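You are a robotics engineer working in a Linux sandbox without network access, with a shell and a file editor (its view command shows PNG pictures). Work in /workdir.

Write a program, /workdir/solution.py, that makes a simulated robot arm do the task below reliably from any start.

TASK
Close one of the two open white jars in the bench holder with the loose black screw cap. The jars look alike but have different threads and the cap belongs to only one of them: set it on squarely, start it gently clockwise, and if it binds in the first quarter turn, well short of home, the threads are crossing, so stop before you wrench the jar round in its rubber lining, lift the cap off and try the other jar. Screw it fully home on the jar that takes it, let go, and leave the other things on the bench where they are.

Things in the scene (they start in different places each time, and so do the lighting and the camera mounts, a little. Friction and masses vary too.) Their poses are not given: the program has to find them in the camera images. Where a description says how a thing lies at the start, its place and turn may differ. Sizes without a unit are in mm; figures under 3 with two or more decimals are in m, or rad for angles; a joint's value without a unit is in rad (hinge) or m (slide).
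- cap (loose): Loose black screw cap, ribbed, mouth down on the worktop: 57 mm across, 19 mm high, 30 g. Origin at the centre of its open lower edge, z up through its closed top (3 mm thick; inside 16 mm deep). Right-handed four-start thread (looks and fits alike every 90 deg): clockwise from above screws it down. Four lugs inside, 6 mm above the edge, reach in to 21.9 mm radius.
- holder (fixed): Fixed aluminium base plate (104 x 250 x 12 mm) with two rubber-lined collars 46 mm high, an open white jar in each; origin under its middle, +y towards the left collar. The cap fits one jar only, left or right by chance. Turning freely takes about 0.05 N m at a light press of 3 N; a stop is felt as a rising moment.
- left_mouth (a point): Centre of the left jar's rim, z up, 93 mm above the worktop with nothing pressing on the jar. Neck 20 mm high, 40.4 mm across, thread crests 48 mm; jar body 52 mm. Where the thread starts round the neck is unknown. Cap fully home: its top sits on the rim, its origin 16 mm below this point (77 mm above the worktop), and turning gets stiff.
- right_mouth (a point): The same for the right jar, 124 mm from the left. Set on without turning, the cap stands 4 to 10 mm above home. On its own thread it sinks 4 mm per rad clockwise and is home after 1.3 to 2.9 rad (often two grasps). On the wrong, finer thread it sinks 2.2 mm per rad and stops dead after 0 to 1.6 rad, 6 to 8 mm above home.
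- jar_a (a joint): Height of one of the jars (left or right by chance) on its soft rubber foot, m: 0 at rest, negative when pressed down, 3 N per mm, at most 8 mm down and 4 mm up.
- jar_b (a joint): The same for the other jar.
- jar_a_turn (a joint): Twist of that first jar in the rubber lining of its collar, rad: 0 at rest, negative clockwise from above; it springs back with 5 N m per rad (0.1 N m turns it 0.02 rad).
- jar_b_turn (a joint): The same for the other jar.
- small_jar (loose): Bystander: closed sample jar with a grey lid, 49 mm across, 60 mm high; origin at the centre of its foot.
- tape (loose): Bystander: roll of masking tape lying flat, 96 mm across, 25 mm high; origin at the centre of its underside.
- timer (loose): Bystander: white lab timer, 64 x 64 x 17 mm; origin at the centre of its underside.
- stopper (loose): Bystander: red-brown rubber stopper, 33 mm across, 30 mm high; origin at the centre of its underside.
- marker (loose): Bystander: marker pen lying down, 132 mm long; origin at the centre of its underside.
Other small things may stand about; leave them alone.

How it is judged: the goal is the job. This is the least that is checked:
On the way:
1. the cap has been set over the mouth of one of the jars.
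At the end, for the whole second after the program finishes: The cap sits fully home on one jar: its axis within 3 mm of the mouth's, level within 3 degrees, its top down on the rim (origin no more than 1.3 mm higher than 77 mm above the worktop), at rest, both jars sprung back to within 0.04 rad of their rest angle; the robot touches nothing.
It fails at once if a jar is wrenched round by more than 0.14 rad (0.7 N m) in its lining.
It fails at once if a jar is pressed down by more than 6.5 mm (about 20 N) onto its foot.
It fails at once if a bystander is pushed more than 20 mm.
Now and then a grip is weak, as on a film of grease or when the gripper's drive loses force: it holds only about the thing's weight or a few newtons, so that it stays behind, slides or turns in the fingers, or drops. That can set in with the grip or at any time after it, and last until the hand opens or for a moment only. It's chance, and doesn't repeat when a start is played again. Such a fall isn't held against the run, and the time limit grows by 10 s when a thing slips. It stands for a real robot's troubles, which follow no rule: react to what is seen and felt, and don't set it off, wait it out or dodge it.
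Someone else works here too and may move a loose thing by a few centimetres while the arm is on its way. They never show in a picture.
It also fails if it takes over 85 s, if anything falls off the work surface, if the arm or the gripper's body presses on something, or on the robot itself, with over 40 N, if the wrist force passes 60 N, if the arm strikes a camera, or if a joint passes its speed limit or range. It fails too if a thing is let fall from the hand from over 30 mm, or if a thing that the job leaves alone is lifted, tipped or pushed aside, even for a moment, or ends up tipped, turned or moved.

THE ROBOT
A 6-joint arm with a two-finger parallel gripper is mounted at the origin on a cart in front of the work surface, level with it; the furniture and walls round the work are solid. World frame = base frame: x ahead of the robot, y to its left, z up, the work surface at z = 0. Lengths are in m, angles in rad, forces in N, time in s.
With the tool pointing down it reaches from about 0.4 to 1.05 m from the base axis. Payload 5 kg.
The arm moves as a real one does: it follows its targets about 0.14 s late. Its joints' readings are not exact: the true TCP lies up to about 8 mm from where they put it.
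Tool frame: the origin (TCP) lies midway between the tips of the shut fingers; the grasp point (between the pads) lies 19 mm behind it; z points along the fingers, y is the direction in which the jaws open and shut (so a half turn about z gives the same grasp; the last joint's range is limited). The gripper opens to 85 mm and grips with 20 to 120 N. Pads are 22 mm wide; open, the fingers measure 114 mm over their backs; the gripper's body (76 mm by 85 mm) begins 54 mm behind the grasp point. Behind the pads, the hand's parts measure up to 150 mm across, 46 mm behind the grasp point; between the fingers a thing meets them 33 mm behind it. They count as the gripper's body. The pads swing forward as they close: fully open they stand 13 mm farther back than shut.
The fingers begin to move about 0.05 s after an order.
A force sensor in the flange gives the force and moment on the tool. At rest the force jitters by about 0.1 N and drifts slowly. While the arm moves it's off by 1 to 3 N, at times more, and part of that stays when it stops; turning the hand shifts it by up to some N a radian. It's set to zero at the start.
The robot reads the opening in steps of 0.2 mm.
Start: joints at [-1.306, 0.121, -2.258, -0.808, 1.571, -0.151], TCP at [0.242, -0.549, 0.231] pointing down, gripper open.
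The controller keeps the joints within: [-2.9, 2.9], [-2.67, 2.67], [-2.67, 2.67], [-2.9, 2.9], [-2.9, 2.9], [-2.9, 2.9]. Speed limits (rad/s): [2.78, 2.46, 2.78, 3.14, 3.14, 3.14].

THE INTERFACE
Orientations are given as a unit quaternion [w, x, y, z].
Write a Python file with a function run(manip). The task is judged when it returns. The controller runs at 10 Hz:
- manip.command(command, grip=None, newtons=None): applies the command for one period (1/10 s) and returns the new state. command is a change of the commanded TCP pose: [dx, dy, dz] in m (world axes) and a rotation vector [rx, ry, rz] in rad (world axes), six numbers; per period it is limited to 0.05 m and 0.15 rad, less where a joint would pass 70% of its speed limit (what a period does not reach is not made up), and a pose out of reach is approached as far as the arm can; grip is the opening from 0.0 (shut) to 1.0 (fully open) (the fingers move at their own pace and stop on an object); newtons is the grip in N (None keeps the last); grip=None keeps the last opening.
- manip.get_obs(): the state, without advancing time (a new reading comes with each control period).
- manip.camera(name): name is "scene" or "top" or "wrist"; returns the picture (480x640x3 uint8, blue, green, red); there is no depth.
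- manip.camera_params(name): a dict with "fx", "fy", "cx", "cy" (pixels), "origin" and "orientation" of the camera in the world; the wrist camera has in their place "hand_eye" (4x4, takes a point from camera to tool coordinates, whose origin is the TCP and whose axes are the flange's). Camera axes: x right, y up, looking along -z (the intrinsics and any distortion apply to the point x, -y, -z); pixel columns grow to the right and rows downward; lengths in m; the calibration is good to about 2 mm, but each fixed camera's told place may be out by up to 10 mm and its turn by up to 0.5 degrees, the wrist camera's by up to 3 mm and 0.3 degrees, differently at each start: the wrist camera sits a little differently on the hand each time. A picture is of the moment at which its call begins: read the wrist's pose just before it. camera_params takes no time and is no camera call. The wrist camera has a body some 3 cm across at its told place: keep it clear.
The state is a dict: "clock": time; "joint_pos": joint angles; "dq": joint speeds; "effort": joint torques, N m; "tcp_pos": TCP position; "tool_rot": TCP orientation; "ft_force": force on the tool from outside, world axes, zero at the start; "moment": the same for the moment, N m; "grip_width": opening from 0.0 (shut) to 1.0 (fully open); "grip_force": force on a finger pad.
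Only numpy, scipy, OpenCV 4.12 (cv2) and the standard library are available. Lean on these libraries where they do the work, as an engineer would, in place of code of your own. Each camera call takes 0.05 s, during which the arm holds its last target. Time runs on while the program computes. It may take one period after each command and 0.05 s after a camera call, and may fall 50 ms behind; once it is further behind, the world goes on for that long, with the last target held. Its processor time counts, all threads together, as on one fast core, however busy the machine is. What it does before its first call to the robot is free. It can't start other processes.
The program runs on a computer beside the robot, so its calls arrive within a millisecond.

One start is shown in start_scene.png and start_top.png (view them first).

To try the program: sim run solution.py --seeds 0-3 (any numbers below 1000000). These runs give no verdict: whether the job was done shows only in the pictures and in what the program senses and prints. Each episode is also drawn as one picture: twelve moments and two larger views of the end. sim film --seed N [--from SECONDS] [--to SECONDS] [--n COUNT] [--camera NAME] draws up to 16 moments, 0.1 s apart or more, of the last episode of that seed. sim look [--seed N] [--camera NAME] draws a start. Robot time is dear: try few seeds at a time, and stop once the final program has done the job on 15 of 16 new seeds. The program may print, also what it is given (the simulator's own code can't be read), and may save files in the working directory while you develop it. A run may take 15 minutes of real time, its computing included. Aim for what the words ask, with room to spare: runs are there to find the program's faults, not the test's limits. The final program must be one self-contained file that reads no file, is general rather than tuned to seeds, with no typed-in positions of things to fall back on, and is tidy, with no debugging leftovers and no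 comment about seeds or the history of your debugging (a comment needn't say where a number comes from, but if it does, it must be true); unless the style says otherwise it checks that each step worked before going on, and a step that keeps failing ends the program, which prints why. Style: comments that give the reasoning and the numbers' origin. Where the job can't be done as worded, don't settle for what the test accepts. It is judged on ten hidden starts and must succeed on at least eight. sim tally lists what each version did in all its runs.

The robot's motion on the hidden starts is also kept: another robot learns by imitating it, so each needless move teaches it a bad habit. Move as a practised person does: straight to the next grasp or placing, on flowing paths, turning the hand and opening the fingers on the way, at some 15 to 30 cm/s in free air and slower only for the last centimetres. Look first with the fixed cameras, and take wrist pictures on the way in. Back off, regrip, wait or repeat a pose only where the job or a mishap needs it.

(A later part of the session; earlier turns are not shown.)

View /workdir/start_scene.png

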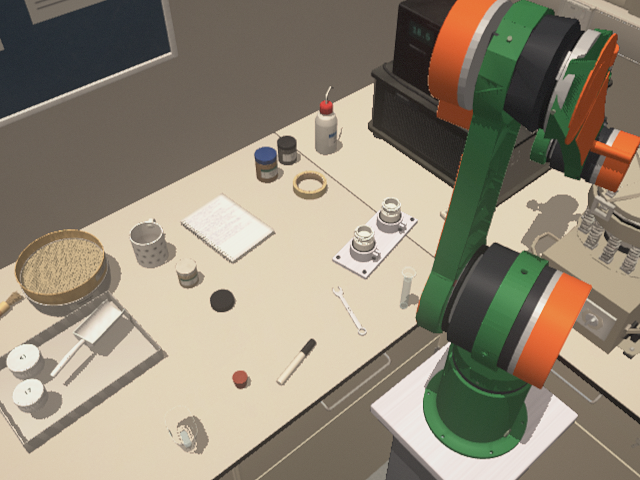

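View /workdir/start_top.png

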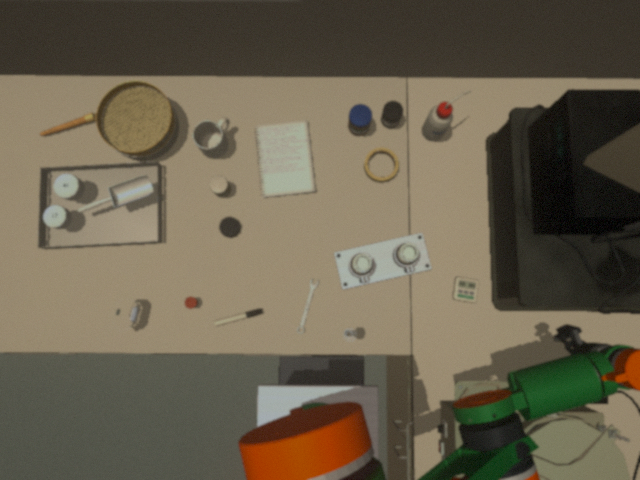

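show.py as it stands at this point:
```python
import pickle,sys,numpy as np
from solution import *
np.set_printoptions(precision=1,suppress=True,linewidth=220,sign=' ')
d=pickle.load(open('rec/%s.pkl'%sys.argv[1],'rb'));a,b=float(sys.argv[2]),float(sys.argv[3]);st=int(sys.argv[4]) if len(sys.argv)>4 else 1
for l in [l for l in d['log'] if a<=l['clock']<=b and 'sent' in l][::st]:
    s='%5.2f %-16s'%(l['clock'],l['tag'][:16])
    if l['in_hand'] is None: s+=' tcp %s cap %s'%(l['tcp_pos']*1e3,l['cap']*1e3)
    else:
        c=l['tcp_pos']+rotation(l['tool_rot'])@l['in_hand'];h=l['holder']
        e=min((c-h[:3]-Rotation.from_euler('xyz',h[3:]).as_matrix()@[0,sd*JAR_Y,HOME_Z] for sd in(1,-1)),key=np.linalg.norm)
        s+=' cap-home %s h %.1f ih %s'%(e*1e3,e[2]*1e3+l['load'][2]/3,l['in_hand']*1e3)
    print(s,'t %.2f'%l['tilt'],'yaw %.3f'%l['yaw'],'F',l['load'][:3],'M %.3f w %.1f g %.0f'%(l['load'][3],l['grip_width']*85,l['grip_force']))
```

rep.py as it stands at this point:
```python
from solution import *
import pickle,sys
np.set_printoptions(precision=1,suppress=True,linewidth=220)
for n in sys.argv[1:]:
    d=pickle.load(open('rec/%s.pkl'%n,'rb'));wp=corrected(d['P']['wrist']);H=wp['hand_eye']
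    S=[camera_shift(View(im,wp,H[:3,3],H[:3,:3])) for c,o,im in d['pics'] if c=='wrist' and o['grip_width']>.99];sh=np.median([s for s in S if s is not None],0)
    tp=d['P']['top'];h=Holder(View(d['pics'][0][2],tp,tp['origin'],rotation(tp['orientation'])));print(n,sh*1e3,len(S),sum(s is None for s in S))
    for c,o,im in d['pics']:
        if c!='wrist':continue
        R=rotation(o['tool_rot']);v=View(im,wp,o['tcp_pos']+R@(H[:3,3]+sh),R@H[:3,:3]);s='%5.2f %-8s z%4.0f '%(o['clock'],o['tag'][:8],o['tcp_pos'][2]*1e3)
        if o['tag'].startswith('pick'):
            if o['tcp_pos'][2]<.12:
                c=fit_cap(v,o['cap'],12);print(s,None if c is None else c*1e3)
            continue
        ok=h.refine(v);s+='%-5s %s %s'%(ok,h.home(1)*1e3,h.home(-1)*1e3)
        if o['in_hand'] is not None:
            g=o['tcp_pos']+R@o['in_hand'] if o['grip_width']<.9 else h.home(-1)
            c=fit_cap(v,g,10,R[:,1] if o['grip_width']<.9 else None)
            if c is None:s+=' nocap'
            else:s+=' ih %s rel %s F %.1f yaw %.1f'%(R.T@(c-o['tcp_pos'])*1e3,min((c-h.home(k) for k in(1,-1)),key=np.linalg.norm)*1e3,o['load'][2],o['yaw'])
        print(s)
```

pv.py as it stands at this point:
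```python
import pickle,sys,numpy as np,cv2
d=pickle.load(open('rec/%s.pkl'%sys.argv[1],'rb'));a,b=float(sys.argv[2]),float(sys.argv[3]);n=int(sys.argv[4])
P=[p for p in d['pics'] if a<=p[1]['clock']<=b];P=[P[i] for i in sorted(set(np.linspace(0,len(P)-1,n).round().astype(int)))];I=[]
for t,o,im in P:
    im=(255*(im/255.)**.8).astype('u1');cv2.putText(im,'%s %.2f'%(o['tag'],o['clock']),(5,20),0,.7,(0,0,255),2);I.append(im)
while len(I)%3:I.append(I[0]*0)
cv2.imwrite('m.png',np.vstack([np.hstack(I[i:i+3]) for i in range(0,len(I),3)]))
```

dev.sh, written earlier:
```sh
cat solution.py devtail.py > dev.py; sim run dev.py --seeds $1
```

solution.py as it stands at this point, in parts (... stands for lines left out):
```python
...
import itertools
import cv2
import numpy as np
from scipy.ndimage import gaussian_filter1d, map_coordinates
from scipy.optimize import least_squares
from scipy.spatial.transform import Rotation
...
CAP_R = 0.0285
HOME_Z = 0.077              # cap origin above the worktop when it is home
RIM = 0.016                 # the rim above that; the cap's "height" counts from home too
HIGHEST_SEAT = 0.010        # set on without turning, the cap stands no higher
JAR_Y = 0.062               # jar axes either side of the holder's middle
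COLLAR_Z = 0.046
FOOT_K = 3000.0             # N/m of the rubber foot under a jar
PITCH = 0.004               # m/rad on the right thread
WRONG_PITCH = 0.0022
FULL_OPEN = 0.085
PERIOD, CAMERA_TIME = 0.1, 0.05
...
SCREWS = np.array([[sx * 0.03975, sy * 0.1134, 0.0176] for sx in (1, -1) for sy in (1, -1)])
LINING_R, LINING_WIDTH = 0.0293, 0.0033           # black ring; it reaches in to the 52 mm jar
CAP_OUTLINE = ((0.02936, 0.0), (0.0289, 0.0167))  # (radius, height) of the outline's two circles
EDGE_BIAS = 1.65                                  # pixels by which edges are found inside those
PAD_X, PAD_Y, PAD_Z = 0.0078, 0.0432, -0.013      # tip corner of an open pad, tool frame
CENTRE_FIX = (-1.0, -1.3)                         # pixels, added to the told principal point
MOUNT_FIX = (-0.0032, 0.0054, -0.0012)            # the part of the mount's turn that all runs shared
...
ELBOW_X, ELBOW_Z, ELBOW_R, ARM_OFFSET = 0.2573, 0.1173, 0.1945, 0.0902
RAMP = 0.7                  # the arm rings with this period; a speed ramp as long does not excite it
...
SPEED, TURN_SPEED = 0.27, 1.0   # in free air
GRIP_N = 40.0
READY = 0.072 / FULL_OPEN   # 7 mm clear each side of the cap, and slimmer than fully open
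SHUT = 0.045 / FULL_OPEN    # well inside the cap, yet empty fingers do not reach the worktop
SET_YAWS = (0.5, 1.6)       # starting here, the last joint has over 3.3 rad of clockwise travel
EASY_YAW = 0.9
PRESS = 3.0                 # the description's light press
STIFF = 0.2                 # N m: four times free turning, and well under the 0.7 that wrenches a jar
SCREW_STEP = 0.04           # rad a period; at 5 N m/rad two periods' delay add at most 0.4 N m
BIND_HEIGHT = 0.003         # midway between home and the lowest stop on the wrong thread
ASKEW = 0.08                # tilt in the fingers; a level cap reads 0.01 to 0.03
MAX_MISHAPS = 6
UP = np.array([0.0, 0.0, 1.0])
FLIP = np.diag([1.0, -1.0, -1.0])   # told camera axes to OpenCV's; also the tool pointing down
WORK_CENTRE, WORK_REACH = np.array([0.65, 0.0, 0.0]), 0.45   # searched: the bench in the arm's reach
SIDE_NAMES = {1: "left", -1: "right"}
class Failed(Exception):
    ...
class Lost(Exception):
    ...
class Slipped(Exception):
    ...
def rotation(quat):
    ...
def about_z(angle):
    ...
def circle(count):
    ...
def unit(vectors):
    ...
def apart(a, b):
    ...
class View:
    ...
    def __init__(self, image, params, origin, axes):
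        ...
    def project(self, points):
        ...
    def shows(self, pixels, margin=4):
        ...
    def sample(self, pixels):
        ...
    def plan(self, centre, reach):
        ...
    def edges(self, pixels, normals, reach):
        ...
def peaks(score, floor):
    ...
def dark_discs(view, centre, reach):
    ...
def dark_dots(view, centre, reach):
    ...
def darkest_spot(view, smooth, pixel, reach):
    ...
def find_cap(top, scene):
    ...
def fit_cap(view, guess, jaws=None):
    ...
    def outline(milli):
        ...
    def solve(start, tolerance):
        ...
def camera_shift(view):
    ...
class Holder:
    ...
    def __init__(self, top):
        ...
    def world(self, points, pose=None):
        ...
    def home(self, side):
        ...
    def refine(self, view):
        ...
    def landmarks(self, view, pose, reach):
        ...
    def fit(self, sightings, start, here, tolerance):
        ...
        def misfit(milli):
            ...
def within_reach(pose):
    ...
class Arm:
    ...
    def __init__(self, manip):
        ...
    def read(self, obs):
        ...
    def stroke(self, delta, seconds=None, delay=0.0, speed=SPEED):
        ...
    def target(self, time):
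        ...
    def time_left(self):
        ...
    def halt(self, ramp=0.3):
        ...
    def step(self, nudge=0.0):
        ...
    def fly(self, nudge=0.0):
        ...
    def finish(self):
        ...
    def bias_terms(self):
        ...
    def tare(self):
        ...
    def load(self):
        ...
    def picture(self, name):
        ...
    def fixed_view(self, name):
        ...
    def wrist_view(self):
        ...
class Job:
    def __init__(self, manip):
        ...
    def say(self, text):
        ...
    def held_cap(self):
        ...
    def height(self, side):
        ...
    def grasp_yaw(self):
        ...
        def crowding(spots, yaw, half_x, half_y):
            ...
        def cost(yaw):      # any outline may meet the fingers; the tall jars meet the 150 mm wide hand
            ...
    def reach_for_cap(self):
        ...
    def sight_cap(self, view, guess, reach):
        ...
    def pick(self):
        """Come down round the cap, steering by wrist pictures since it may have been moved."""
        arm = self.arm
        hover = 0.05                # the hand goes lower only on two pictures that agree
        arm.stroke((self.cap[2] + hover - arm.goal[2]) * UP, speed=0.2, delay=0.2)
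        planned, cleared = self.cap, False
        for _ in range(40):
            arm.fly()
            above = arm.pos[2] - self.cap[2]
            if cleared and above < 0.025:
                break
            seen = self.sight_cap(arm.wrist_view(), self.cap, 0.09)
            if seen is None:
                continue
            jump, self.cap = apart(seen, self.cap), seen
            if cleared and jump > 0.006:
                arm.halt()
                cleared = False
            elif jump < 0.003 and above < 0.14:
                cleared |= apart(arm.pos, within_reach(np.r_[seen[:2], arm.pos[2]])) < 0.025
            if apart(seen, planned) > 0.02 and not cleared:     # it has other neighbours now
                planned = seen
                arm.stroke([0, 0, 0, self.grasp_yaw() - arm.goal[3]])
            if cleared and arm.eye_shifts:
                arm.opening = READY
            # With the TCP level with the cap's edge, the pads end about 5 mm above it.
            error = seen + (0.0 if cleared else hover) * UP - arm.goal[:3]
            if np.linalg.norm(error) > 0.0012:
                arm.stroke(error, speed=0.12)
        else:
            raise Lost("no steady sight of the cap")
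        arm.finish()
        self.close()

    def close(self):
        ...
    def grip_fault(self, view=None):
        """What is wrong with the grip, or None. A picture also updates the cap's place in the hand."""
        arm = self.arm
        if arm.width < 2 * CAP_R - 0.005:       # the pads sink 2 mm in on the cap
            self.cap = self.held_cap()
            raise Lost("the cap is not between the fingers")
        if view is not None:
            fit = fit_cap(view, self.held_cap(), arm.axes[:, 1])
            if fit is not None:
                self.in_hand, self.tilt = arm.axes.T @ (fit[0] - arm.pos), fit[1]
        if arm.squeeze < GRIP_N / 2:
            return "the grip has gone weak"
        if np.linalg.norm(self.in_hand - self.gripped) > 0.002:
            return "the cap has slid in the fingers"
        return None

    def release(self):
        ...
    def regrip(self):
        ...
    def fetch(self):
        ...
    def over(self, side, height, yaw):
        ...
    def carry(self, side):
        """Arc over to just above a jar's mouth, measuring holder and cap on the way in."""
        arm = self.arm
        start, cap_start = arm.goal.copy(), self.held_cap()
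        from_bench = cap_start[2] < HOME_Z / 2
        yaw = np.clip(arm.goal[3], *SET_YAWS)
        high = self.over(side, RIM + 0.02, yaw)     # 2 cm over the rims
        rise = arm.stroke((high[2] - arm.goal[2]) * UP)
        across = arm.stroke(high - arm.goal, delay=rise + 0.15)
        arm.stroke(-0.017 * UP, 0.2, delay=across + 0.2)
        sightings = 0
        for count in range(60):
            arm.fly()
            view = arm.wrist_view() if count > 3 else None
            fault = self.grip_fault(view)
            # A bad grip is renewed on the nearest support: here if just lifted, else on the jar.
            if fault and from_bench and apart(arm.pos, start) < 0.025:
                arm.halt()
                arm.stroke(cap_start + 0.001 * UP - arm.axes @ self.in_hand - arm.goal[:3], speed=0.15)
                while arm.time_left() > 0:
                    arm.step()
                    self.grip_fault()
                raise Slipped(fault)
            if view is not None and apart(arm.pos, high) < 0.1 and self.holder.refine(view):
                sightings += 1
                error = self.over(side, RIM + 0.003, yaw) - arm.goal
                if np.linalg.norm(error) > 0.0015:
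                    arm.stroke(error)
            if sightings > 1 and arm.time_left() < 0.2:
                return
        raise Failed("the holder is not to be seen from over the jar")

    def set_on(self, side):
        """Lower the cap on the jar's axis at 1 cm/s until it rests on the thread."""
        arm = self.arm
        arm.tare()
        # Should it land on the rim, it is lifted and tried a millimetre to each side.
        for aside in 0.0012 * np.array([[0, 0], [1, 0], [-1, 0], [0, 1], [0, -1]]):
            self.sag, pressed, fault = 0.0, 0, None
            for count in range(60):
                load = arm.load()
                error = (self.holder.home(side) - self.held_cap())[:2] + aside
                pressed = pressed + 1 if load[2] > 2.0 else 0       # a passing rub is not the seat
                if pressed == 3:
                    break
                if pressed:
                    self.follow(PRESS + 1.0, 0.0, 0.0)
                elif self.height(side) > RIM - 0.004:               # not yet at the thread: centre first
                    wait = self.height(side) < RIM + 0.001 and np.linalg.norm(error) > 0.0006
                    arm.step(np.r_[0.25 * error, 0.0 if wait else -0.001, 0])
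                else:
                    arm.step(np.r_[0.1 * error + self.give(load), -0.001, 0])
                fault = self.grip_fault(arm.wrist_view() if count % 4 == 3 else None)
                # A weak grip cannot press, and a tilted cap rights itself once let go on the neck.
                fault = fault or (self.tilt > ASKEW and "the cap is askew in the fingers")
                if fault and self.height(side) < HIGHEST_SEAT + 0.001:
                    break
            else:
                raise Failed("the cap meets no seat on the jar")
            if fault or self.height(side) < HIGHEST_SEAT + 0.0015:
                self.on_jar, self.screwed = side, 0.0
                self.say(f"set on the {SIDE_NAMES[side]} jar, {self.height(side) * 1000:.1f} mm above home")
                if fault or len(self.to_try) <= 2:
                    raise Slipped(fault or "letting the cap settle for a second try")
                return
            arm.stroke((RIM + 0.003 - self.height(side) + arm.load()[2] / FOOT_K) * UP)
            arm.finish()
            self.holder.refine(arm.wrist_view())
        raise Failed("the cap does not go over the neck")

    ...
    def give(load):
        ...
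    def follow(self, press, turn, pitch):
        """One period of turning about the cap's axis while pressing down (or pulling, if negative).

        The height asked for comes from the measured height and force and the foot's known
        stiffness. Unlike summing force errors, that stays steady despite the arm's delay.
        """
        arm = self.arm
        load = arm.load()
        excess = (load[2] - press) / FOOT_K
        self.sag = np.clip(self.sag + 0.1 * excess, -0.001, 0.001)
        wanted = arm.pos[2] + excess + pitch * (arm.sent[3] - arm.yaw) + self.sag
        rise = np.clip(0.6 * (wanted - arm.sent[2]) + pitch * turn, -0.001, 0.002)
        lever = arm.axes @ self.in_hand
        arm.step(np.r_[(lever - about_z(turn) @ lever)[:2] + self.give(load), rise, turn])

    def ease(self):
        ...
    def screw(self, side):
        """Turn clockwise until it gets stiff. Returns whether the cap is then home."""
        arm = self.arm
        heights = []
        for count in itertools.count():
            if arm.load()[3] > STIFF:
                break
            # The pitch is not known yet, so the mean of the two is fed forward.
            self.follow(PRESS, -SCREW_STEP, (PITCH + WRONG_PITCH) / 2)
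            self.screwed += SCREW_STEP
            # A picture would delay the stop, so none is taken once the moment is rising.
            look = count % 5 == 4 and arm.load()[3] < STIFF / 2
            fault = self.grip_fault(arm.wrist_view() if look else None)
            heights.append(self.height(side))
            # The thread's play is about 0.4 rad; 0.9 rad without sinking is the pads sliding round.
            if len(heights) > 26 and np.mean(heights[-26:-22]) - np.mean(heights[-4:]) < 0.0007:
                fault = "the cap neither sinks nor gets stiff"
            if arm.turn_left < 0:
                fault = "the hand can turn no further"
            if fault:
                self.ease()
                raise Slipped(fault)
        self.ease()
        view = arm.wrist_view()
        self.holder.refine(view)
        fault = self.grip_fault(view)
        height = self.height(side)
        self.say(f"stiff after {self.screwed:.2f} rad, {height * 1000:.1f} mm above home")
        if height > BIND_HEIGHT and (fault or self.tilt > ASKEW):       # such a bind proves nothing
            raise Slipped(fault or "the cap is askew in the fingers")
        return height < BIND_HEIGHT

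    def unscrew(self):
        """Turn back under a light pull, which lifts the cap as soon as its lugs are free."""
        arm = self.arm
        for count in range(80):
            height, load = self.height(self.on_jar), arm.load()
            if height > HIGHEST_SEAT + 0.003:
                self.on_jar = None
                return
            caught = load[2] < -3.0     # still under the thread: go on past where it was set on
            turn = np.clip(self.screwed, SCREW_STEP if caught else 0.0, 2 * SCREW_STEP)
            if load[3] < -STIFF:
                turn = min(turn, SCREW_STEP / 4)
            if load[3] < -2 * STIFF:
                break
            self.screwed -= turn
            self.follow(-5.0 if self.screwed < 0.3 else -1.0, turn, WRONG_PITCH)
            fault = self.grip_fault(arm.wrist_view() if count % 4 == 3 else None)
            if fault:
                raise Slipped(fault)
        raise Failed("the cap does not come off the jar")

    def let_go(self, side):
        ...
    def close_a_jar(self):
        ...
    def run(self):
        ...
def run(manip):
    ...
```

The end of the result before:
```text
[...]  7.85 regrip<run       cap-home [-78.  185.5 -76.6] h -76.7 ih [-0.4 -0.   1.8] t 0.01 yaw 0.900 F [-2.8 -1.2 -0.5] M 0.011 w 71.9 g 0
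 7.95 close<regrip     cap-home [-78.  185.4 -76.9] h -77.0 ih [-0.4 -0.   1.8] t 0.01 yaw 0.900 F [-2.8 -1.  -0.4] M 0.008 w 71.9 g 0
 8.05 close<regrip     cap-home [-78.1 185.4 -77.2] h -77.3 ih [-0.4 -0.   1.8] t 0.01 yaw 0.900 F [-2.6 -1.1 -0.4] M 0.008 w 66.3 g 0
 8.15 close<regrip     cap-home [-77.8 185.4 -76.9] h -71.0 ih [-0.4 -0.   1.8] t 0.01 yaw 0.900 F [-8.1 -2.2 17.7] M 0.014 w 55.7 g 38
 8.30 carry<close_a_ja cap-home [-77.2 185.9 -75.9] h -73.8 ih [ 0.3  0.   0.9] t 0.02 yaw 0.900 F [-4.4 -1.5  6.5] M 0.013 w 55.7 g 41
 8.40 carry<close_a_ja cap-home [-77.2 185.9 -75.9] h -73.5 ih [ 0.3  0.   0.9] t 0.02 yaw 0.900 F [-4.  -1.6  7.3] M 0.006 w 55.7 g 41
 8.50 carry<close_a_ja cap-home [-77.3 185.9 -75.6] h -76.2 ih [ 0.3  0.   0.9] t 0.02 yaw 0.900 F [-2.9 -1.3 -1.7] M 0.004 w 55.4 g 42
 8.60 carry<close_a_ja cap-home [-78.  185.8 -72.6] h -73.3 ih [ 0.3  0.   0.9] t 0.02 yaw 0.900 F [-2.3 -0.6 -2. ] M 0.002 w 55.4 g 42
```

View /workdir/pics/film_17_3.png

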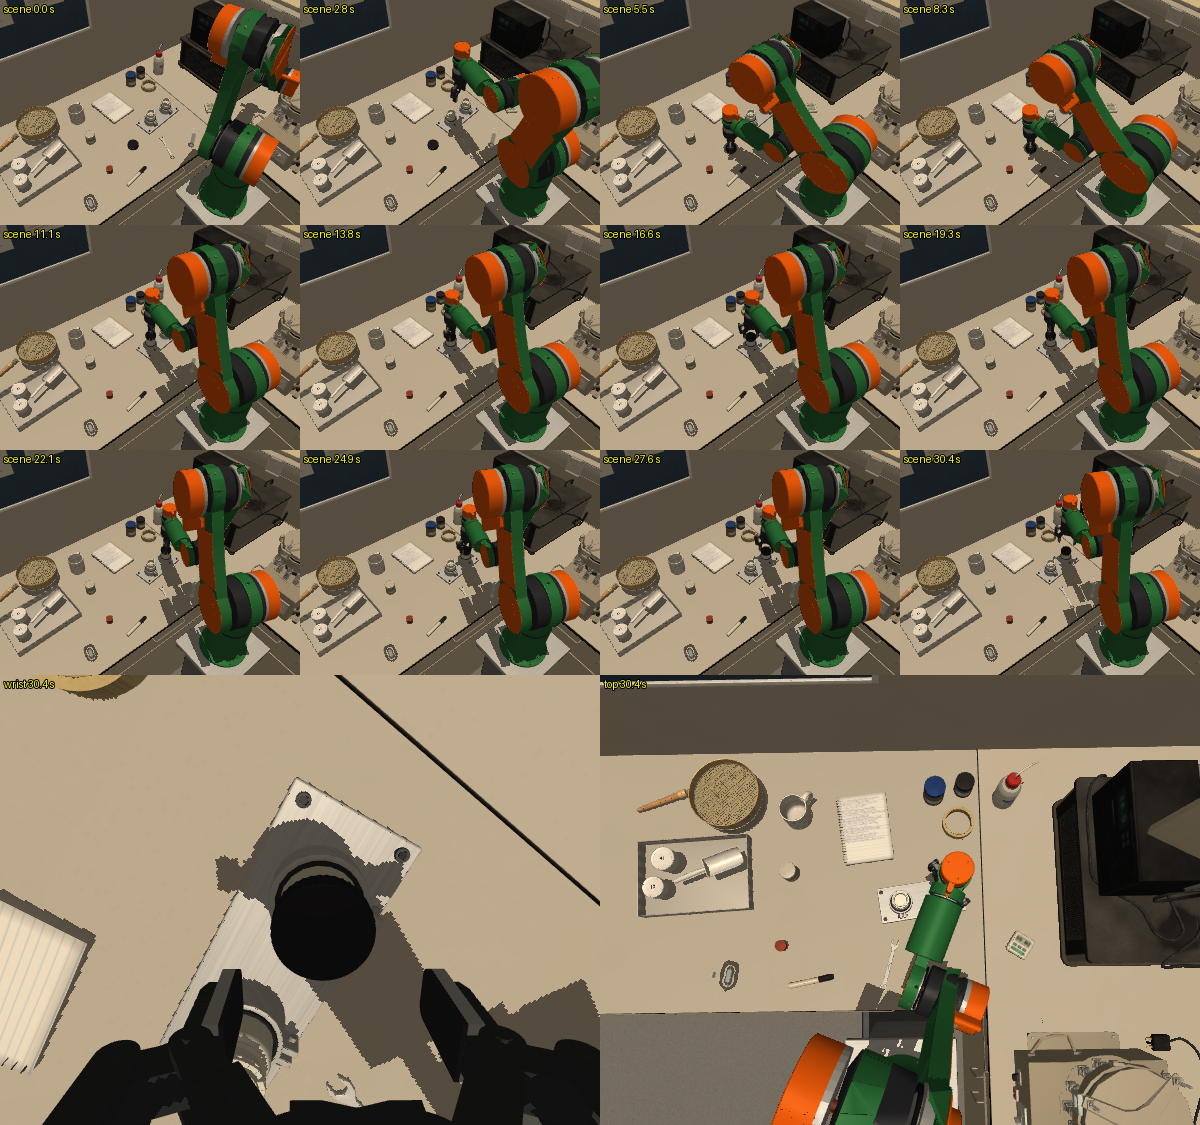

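```bash
cd /workdir; python3 - <<'E'
s=open('solution.py').read()
s=s.replace("np.linalg.norm(error) > 0.0006","np.linalg.norm(error) > 0.001")
s=s.replace("if arm.squeeze < GRIP_N / 2:","if arm.squeeze < 0.7 * GRIP_N:          # a sound grip reads within a tenth of the order")
s=s.replace("            self.screwed += SCREW_STEP\n","").replace("            self.screwed -= turn\n","")
s=s.replace("        lever = arm.axes @ self.in_hand\n","        lever = arm.axes @ self.in_hand\n        self.screwed -= turn\n")
open('solution.py','w').write(s)
E
sh dev.sh 10-15 | grep -v drawn
```

```text
seed 10: ran (26.8 s)
  peaks (forces smoothed over 0.04 s; joint_speed as a share of its limit): {'wrist_N': 8.65, 'joint_speed': 0.3}
  printed:
      5.4 s  cap gripped
     10.0 s  set on the left jar, 8.4 mm above home
     13.7 s  stiff after 1.22 rad, 6.8 mm above home
     19.2 s  set on the right jar, 5.3 mm above home
     24.2 s  stiff after 1.70 rad, -0.2 mm above home
     25.5 s  done: the cap is on the right jar, -0.7 mm above home
    rec/80977.pkl peak Mz 0.30 Fz 6.8 Fxy 4.4 holder [ 0.52 -0.14 -0.18] cap [0.47 0.19]
seed 11: ran (19.0 s)
  peaks (forces smoothed over 0.04 s; joint_speed as a share of its limit): {'wrist_N': 13.37, 'joint_speed': 0.38}
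  printed:
      5.2 s  cap gripped
      9.4 s  set on the left jar, 7.5 mm above home
     16.4 s  stiff after 2.42 rad, 0.0 mm above home
     17.7 s  done: the cap is on the left jar, -0.5 mm above home
    rec/39193.pkl peak Mz 0.21 Fz 7.1 Fxy 3.0 holder [ 0.52 -0.08 -0.06] cap [0.45 0.14]
seed 12: ran (24.5 s)
  peaks (forces smoothed over 0.04 s; joint_speed as a share of its limit): {'wrist_N': 10.57, 'joint_speed': 0.31}
  printed:
      5.8 s  cap gripped
     10.7 s  set on the left jar, 5.6 mm above home
     11.4 s  stiff after 0.14 rad, 5.8 mm above home
     15.9 s  set on the right jar, 6.9 mm above home
     21.9 s  stiff after 2.06 rad, -0.5 mm above home
     23.2 s  done: the cap is on the right jar, -0.7 mm above home
    rec/76649.pkl peak Mz 0.32 Fz 6.4 Fxy 6.2 holder [ 0.56 -0.06 -0.12] cap [0.4 0.3]
seed 13: ran (26.2 s)
  peaks (forces smoothed over 0.04 s; joint_speed as a share of its limit): {'wrist_N': 8.2, 'joint_speed': 0.25}; upsets: ['cap was moved 32 mm at 3.5 s']
  printed:
      5.8 s  cap gripped
      9.8 s  set on the left jar, 9.0 mm above home
     12.8 s  stiff after 0.98 rad, 7.4 mm above home
     18.1 s  set on the right jar, 7.6 mm above home
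     23.6 s  stiff after 1.90 rad, 0.6 mm above home
     24.9 s  done: the cap is on the right jar, -0.1 mm above home
    rec/88832.pkl peak Mz 0.34 Fz 6.9 Fxy 3.4 holder [ 0.53  0.03 -0.3 ] cap [0.51 0.33]
seed 14: ran (23.15 s)
  peaks (forces smoothed over 0.04 s; joint_speed as a share of its limit): {'wrist_N': 11.23, 'joint_speed': 0.28}
  printed:
      5.8 s  cap gripped
      6.7 s  the grip has gone weak
      8.3 s  cap gripped
     13.1 s  set on the left jar, 9.3 mm above home
     20.5 s  stiff after 2.62 rad, 1.6 mm above home
     21.9 s  done: the cap is on the left jar, 1.6 mm above home
    rec/43416.pkl peak Mz 0.25 Fz 5.7 Fxy 2.1 holder [ 0.54 -0.11  0.64] cap [0.62 0.29]
seed 15: ran (19.4 s)
  peaks (forces smoothed over 0.04 s; joint_speed as a share of its limit): {'wrist_N': 21.9, 'joint_speed': 0.42}
  printed:
      5.6 s  cap gripped
     12.5 s  set on the left jar, 4.6 mm above home
     16.8 s  stiff after 1.46 rad, 0.4 mm above home
     18.1 s  done: the cap is on the left jar, 0.5 mm above home
    rec/8862.pkl peak Mz 0.27 Fz 4.9 Fxy 3.9 holder [ 0.52  0.01 -0.44] cap [0.44 0.13]
6 run
```

```bash
cd /workdir; python3 show.py 8862 4.2 12.6 2|cut -c1-150; echo; python3 show.py 43416 18.8 20.7 |cut -c1-150; python3 rep.py 43416 | grep -v False | cut -c1-140; python3 pv.py 43416 11 22 6
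```

View /workdir/m.png

```text
 4.30 pick<run         tcp [ 433.   120.3   32.5] cap [436.4 118.   -3.7] t 0.00 yaw 0.003 F [-3.1  0.  -0.6] M 0.051 w 71.9 g 0
 4.55 pick<run         tcp [ 433.8  119.8   12.9] cap [436.6 118.1  -3. ] t 0.00 yaw 0.003 F [-3.1 -0.3  0.2] M 0.048 w 71.9 g 0
 4.75 pick<run         tcp [ 434.7  119.4    1.3] cap [436.6 118.1  -3. ] t 0.00 yaw 0.003 F [-2.   0.3 -0. ] M 0.044 w 71.9 g 0
 4.95 pick<run         tcp [435.5 118.3  -3.1] cap [436.6 118.1  -3. ] t 0.00 yaw 0.001 F [-2.5 -0.3  0.7] M 0.051 w 71.9 g 0
 5.15 pick<run         tcp [436.9 117.9  -1.6] cap [436.6 118.1  -3. ] t 0.00 yaw 0.000 F [-3.1 -0.4  1.2] M 0.037 w 71.9 g 0
 5.35 close<pick       tcp [437.3 117.8  -1.5] cap [436.6 118.1  -3. ] t 0.00 yaw 0.000 F [-2.5 -0.6  0.8] M 0.033 w 66.3 g 0
 5.60 carry<close_a_ja cap-home [-113.1   43.8  -73.5] h -66.1 ih [-0.4  0.1 -0.3] t 0.03 yaw 0.000 F [-9.  -1.2 22. ] M 0.038 w 55.7 g 38
 5.80 carry<close_a_ja cap-home [-113.1   43.8  -73.3] h -73.3 ih [-0.4  0.1 -0.3] t 0.03 yaw -0.000 F [-3.2 -0.5 -0. ] M 0.054 w 55.4 g 42
 6.00 carry<close_a_ja cap-home [-115.    43.7  -62.8] h -63.2 ih [-0.4  0.1 -0.3] t 0.03 yaw -0.000 F [-4.3  1.  -1.2] M 0.058 w 55.4 g 42
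 6.30 carry<close_a_ja cap-home [-112.6   43.8  -21.1] h -20.5 ih [-0.4  0.1 -0. ] t 0.02 yaw 0.001 F [-1.7 -0.3  1.6] M 0.048 w 55.4 g 42
 6.60 carry<close_a_ja cap-home [-99.9  38.7  24.2] h 24.3 ih [-0.4  0.  -0. ] t 0.03 yaw 0.043 F [-4.2  0.4  0.4] M 0.030 w 55.4 g 42
 6.90 carry<close_a_ja cap-home [-61.2  18.   37.4] h 37.7 ih [-0.6  0.1  0.2] t 0.02 yaw 0.201 F [-4.9  0.4  0.7] M 0.072 w 55.4 g 42
 7.20 carry<close_a_ja cap-home [-18.9   2.6  36.5] h 36.3 ih [-0.4  0.  -0. ] t 0.03 yaw 0.396 F [-3.5 -1.3 -0.6] M 0.061 w 55.4 g 42
 7.50 carry<close_a_ja cap-home [-0.9 -1.4 28.6] h 28.8 ih [-0.4  0.1 -0. ] t 0.02 yaw 0.491 F [-3.8 -1.3  0.7] M 0.096 w 55.4 g 42
 7.80 carry<close_a_ja cap-home [  0.8   0.6  20.1] h 20.2 ih [-0.3  0.  -0.1] t 0.03 yaw 0.499 F [-4.3 -1.2  0.3] M 0.094 w 55.4 g 42
 8.10 carry<close_a_ja cap-home [  3.    0.5  11. ] h 11.2 ih [-0.4 -0.  -0.1] t 0.03 yaw 0.500 F [-4.3 -1.3  0.5] M 0.087 w 55.4 g 42
 8.40 carry<close_a_ja cap-home [ 2.2  0.5  2.5] h 2.7 ih [-0.4  0.  -0. ] t 0.03 yaw 0.501 F [-4.  -1.1  0.5] M 0.080 w 55.4 g 42
 8.70 carry<close_a_ja cap-home [-1.7  1.5  5. ] h 5.0 ih [-0.4  0.  -0.1] t 0.03 yaw 0.500 F [-4.2 -1.   0.1] M 0.080 w 55.4 g 42
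 9.00 carry<close_a_ja cap-home [-1.8  1.3 13.9] h 13.8 ih [-0.4  0.  -0.1] t 0.03 yaw 0.500 F [-4.1 -1.2 -0.4] M 0.087 w 55.4 g 42
 9.30 carry<close_a_ja cap-home [-2.6  1.4 16.5] h 16.7 ih [-0.3  0.  -0.1] t 0.03 yaw 0.500 F [-3.9 -1.4  0.5] M 0.075 w 55.4 g 42
 9.60 carry<close_a_ja cap-home [  1.6   6.6  42.3] h 42.3 ih [-0.3  0.1 -0.2] t 0.03 yaw 0.500 F [-3.9 -1.5 -0.1] M 0.082 w 55.4 g 42
 9.90 carry<close_a_ja cap-home [  2.5   4.1  37.2] h 37.4 ih [-0.4  0.1 -0.1] t 0.02 yaw 0.500 F [-3.4 -0.7  0.7] M 0.095 w 55.4 g 42
10.20 set_on<close_a_j cap-home [  1.1   1.1  26.4] h 26.7 ih [-0.4  0.1 -0. ] t 0.03 yaw 0.500 F [-0.7 -0.2  0.6] M 0.013 w 55.4 g 42
10.40 set_on<close_a_j cap-home [ 0.  -0.3 20.6] h 20.5 ih [-0.4  0.1 -0. ] t 0.03 yaw 0.500 F [-0.6  0.2 -0.4] M 0.007 w 55.4 g 42
10.65 set_on<close_a_j cap-home [-0.5 -0.5 17.6] h 17.7 ih [-0.3 -0.  -0.1] t 0.04 yaw 0.500 F [ 0.2 -0.1  0.3] M -0.013 w 55.4 g 42
10.85 set_on<close_a_j cap-home [-0.7 -0.5 16.1] h 16.1 ih [-0.3 -0.  -0.1] t 0.04 yaw 0.500 F [-0.2 -0.   0.1] M -0.002 w 55.4 g 42
11.10 set_on<close_a_j cap-home [-0.3 -0.2 13.2] h 13.2 ih [-0.4  0.  -0.1] t 0.03 yaw 0.500 F [-0.7 -0.1  0. ] M 0.010 w 55.4 g 42
11.30 set_on<close_a_j cap-home [  0.4   0.2  11.9] h 12.1 ih [-0.4  0.  -0.1] t 0.03 yaw 0.500 F [-0.4 -1.   0.7] M -0.004 w 55.4 g 42
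11.55 set_on<close_a_j cap-home [ 0.4  0.2  9.6] h 9.6 ih [-0.4  0.  -0.1] t 0.03 yaw 0.500 F [ 0.4 -0.8  0.2] M -0.017 w 55.4 g 42
11.75 set_on<close_a_j cap-home [ 0.3  0.3  7.9] h 8.1 ih [-0.4  0.  -0.1] t 0.03 yaw 0.500 F [ 0.3 -0.5  0.5] M -0.014 w 55.4 g 42
12.00 set_on<close_a_j cap-home [ 0.3  0.2  5.6] h 5.7 ih [-0.4  0.  -0.1] t 0.02 yaw 0.500 F [-0.2 -0.6  0.5] M -0.010 w 55.4 g 42
12.20 follow<set_on    cap-home [ 0.2  0.2  4. ] h 4.7 ih [-0.4  0.  -0.1] t 0.02 yaw 0.500 F [-0.6 -1.2  2.3] M -0.013 w 55.4 g 42
12.45 follow<screw     cap-home [ 0.2  0.2  3.1] h 4.7 ih [-0.4  0.  -0. ] t 0.03 yaw 0.500 F [-0.4 -0.7  4.9] M -0.012 w 55.4 g 43

18.85 follow<screw     cap-home [-0.2  0.4  0.3] h 1.3 ih [-0.3  0.1  1. ] t 0.02 yaw -1.568 F [ 0.   0.3  3.2] M 0.021 w 55.4 g 43
18.95 follow<screw     cap-home [-0.2  0.4  0.2] h 1.2 ih [-0.3  0.1  1. ] t 0.02 yaw -1.608 F [ 0.1 -0.1  2.8] M 0.025 w 55.4 g 43
19.10 follow<screw     cap-home [-0.1  0.4  0.1] h 0.8 ih [-0.3  0.1  1.1] t 0.02 yaw -1.648 F [ 0.5 -0.4  2.3] M 0.022 w 55.4 g 43
19.20 follow<screw     cap-home [-0.2  0.4 -0.2] h 0.8 ih [-0.3  0.1  1.1] t 0.02 yaw -1.696 F [-0.2 -0.8  2.9] M 0.014 w 55.4 g 43
19.30 follow<screw     cap-home [-0.2  0.4 -0.4] h 0.7 ih [-0.3  0.1  1.1] t 0.02 yaw -1.730 F [ 0.1 -0.5  3.1] M 0.026 w 55.4 g 43
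19.40 follow<screw     cap-home [-0.3  0.4 -0.6] h 0.6 ih [-0.3  0.1  1.1] t 0.02 yaw -1.768 F [ 0.1 -0.2  3.4] M 0.023 w 55.4 g 43
19.50 follow<screw     cap-home [-0.3  0.4 -0.7] h 0.4 ih [-0.3  0.1  1.1] t 0.02 yaw -1.808 F [ 0.6 -0.1  3.3] M 0.033 w 55.4 g 43
19.65 follow<screw     cap-home [-0.3  0.3 -0.9] h 0.1 ih [-0.2  0.1  1. ] t 0.02 yaw -1.848 F [-0.3  0.1  2.8] M 0.044 w 55.4 g 43
19.75 follow<screw     cap-home [-0.2  0.3 -1. ] h 0.3 ih [-0.2  0.1  1. ] t 0.02 yaw -1.896 F [ 0.2 -0.9  3.7] M 0.027 w 55.4 g 43
19.85 follow<screw     cap-home [-0.1  0.2 -1. ] h 0.2 ih [-0.2  0.1  1. ] t 0.02 yaw -1.930 F [-0.2 -1.1  3.8] M 0.037 w 55.4 g 43
19.95 follow<screw     cap-home [-0.1  0.2 -1.1] h 0.4 ih [-0.2  0.1  1. ] t 0.02 yaw -1.968 F [-0.  -0.7  4.6] M 0.047 w 55.4 g 43
20.05 follow<screw     cap-home [-0.1  0.3 -1.2] h 0.4 ih [-0.2  0.1  1. ] t 0.02 yaw -2.008 F [-0.1  0.4  4.6] M 0.074 w 55.4 g 43
20.15 follow<screw     cap-home [-0.1  0.3 -1.2] h 0.2 ih [-0.2  0.1  1. ] t 0.02 yaw -2.047 F [-0.7  0.4  4.2] M 0.116 w 55.4 g 43
20.25 follow<screw     cap-home [-0.1  0.3 -1.2] h 0.3 ih [-0.2  0.1  1. ] t 0.02 yaw -2.087 F [-0.9  1.3  4.3] M 0.185 w 55.4 g 43
20.35 follow<ease      cap-home [-0.1  0.3 -1.2] h 0.2 ih [-0.2  0.1  1. ] t 0.02 yaw -2.127 F [-1.   1.8  4. ] M 0.254 w 55.4 g 43
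20.50 release<let_go   cap-home [ 0.1  0.   0.3] h 1.6 ih [-0.2  0.1  1. ] t 0.02 yaw -2.157 F [-1.1  2.2  4.1] M 0.309 w 55.4 g 43
20.60 release<let_go   cap-home [-0.   0.1  0.2] h 0.5 ih [-0.2  0.1  1. ] t 0.02 yaw -2.124 F [ 0.2 -0.4  0.8] M 0.033 w 61.1 g 0
20.70 release<let_go   cap-home [ 0.   0.   0.3] h 0.7 ih [-0.2  0.1  1. ] t 0.02 yaw -2.119 F [ 0.3  0.   1. ] M 0.048 w 71.9 g 0
Traceback (most recent call last):
  File "/workdir/rep.py", line 5, in <module>
    d=pickle.load(open('rec/%s.pkl'%n,'rb'));wp=corrected(d['P']['wrist']);H=wp['hand_eye']
                                                ^^^^^^^^^
NameError: name 'corrected' is not defined
```

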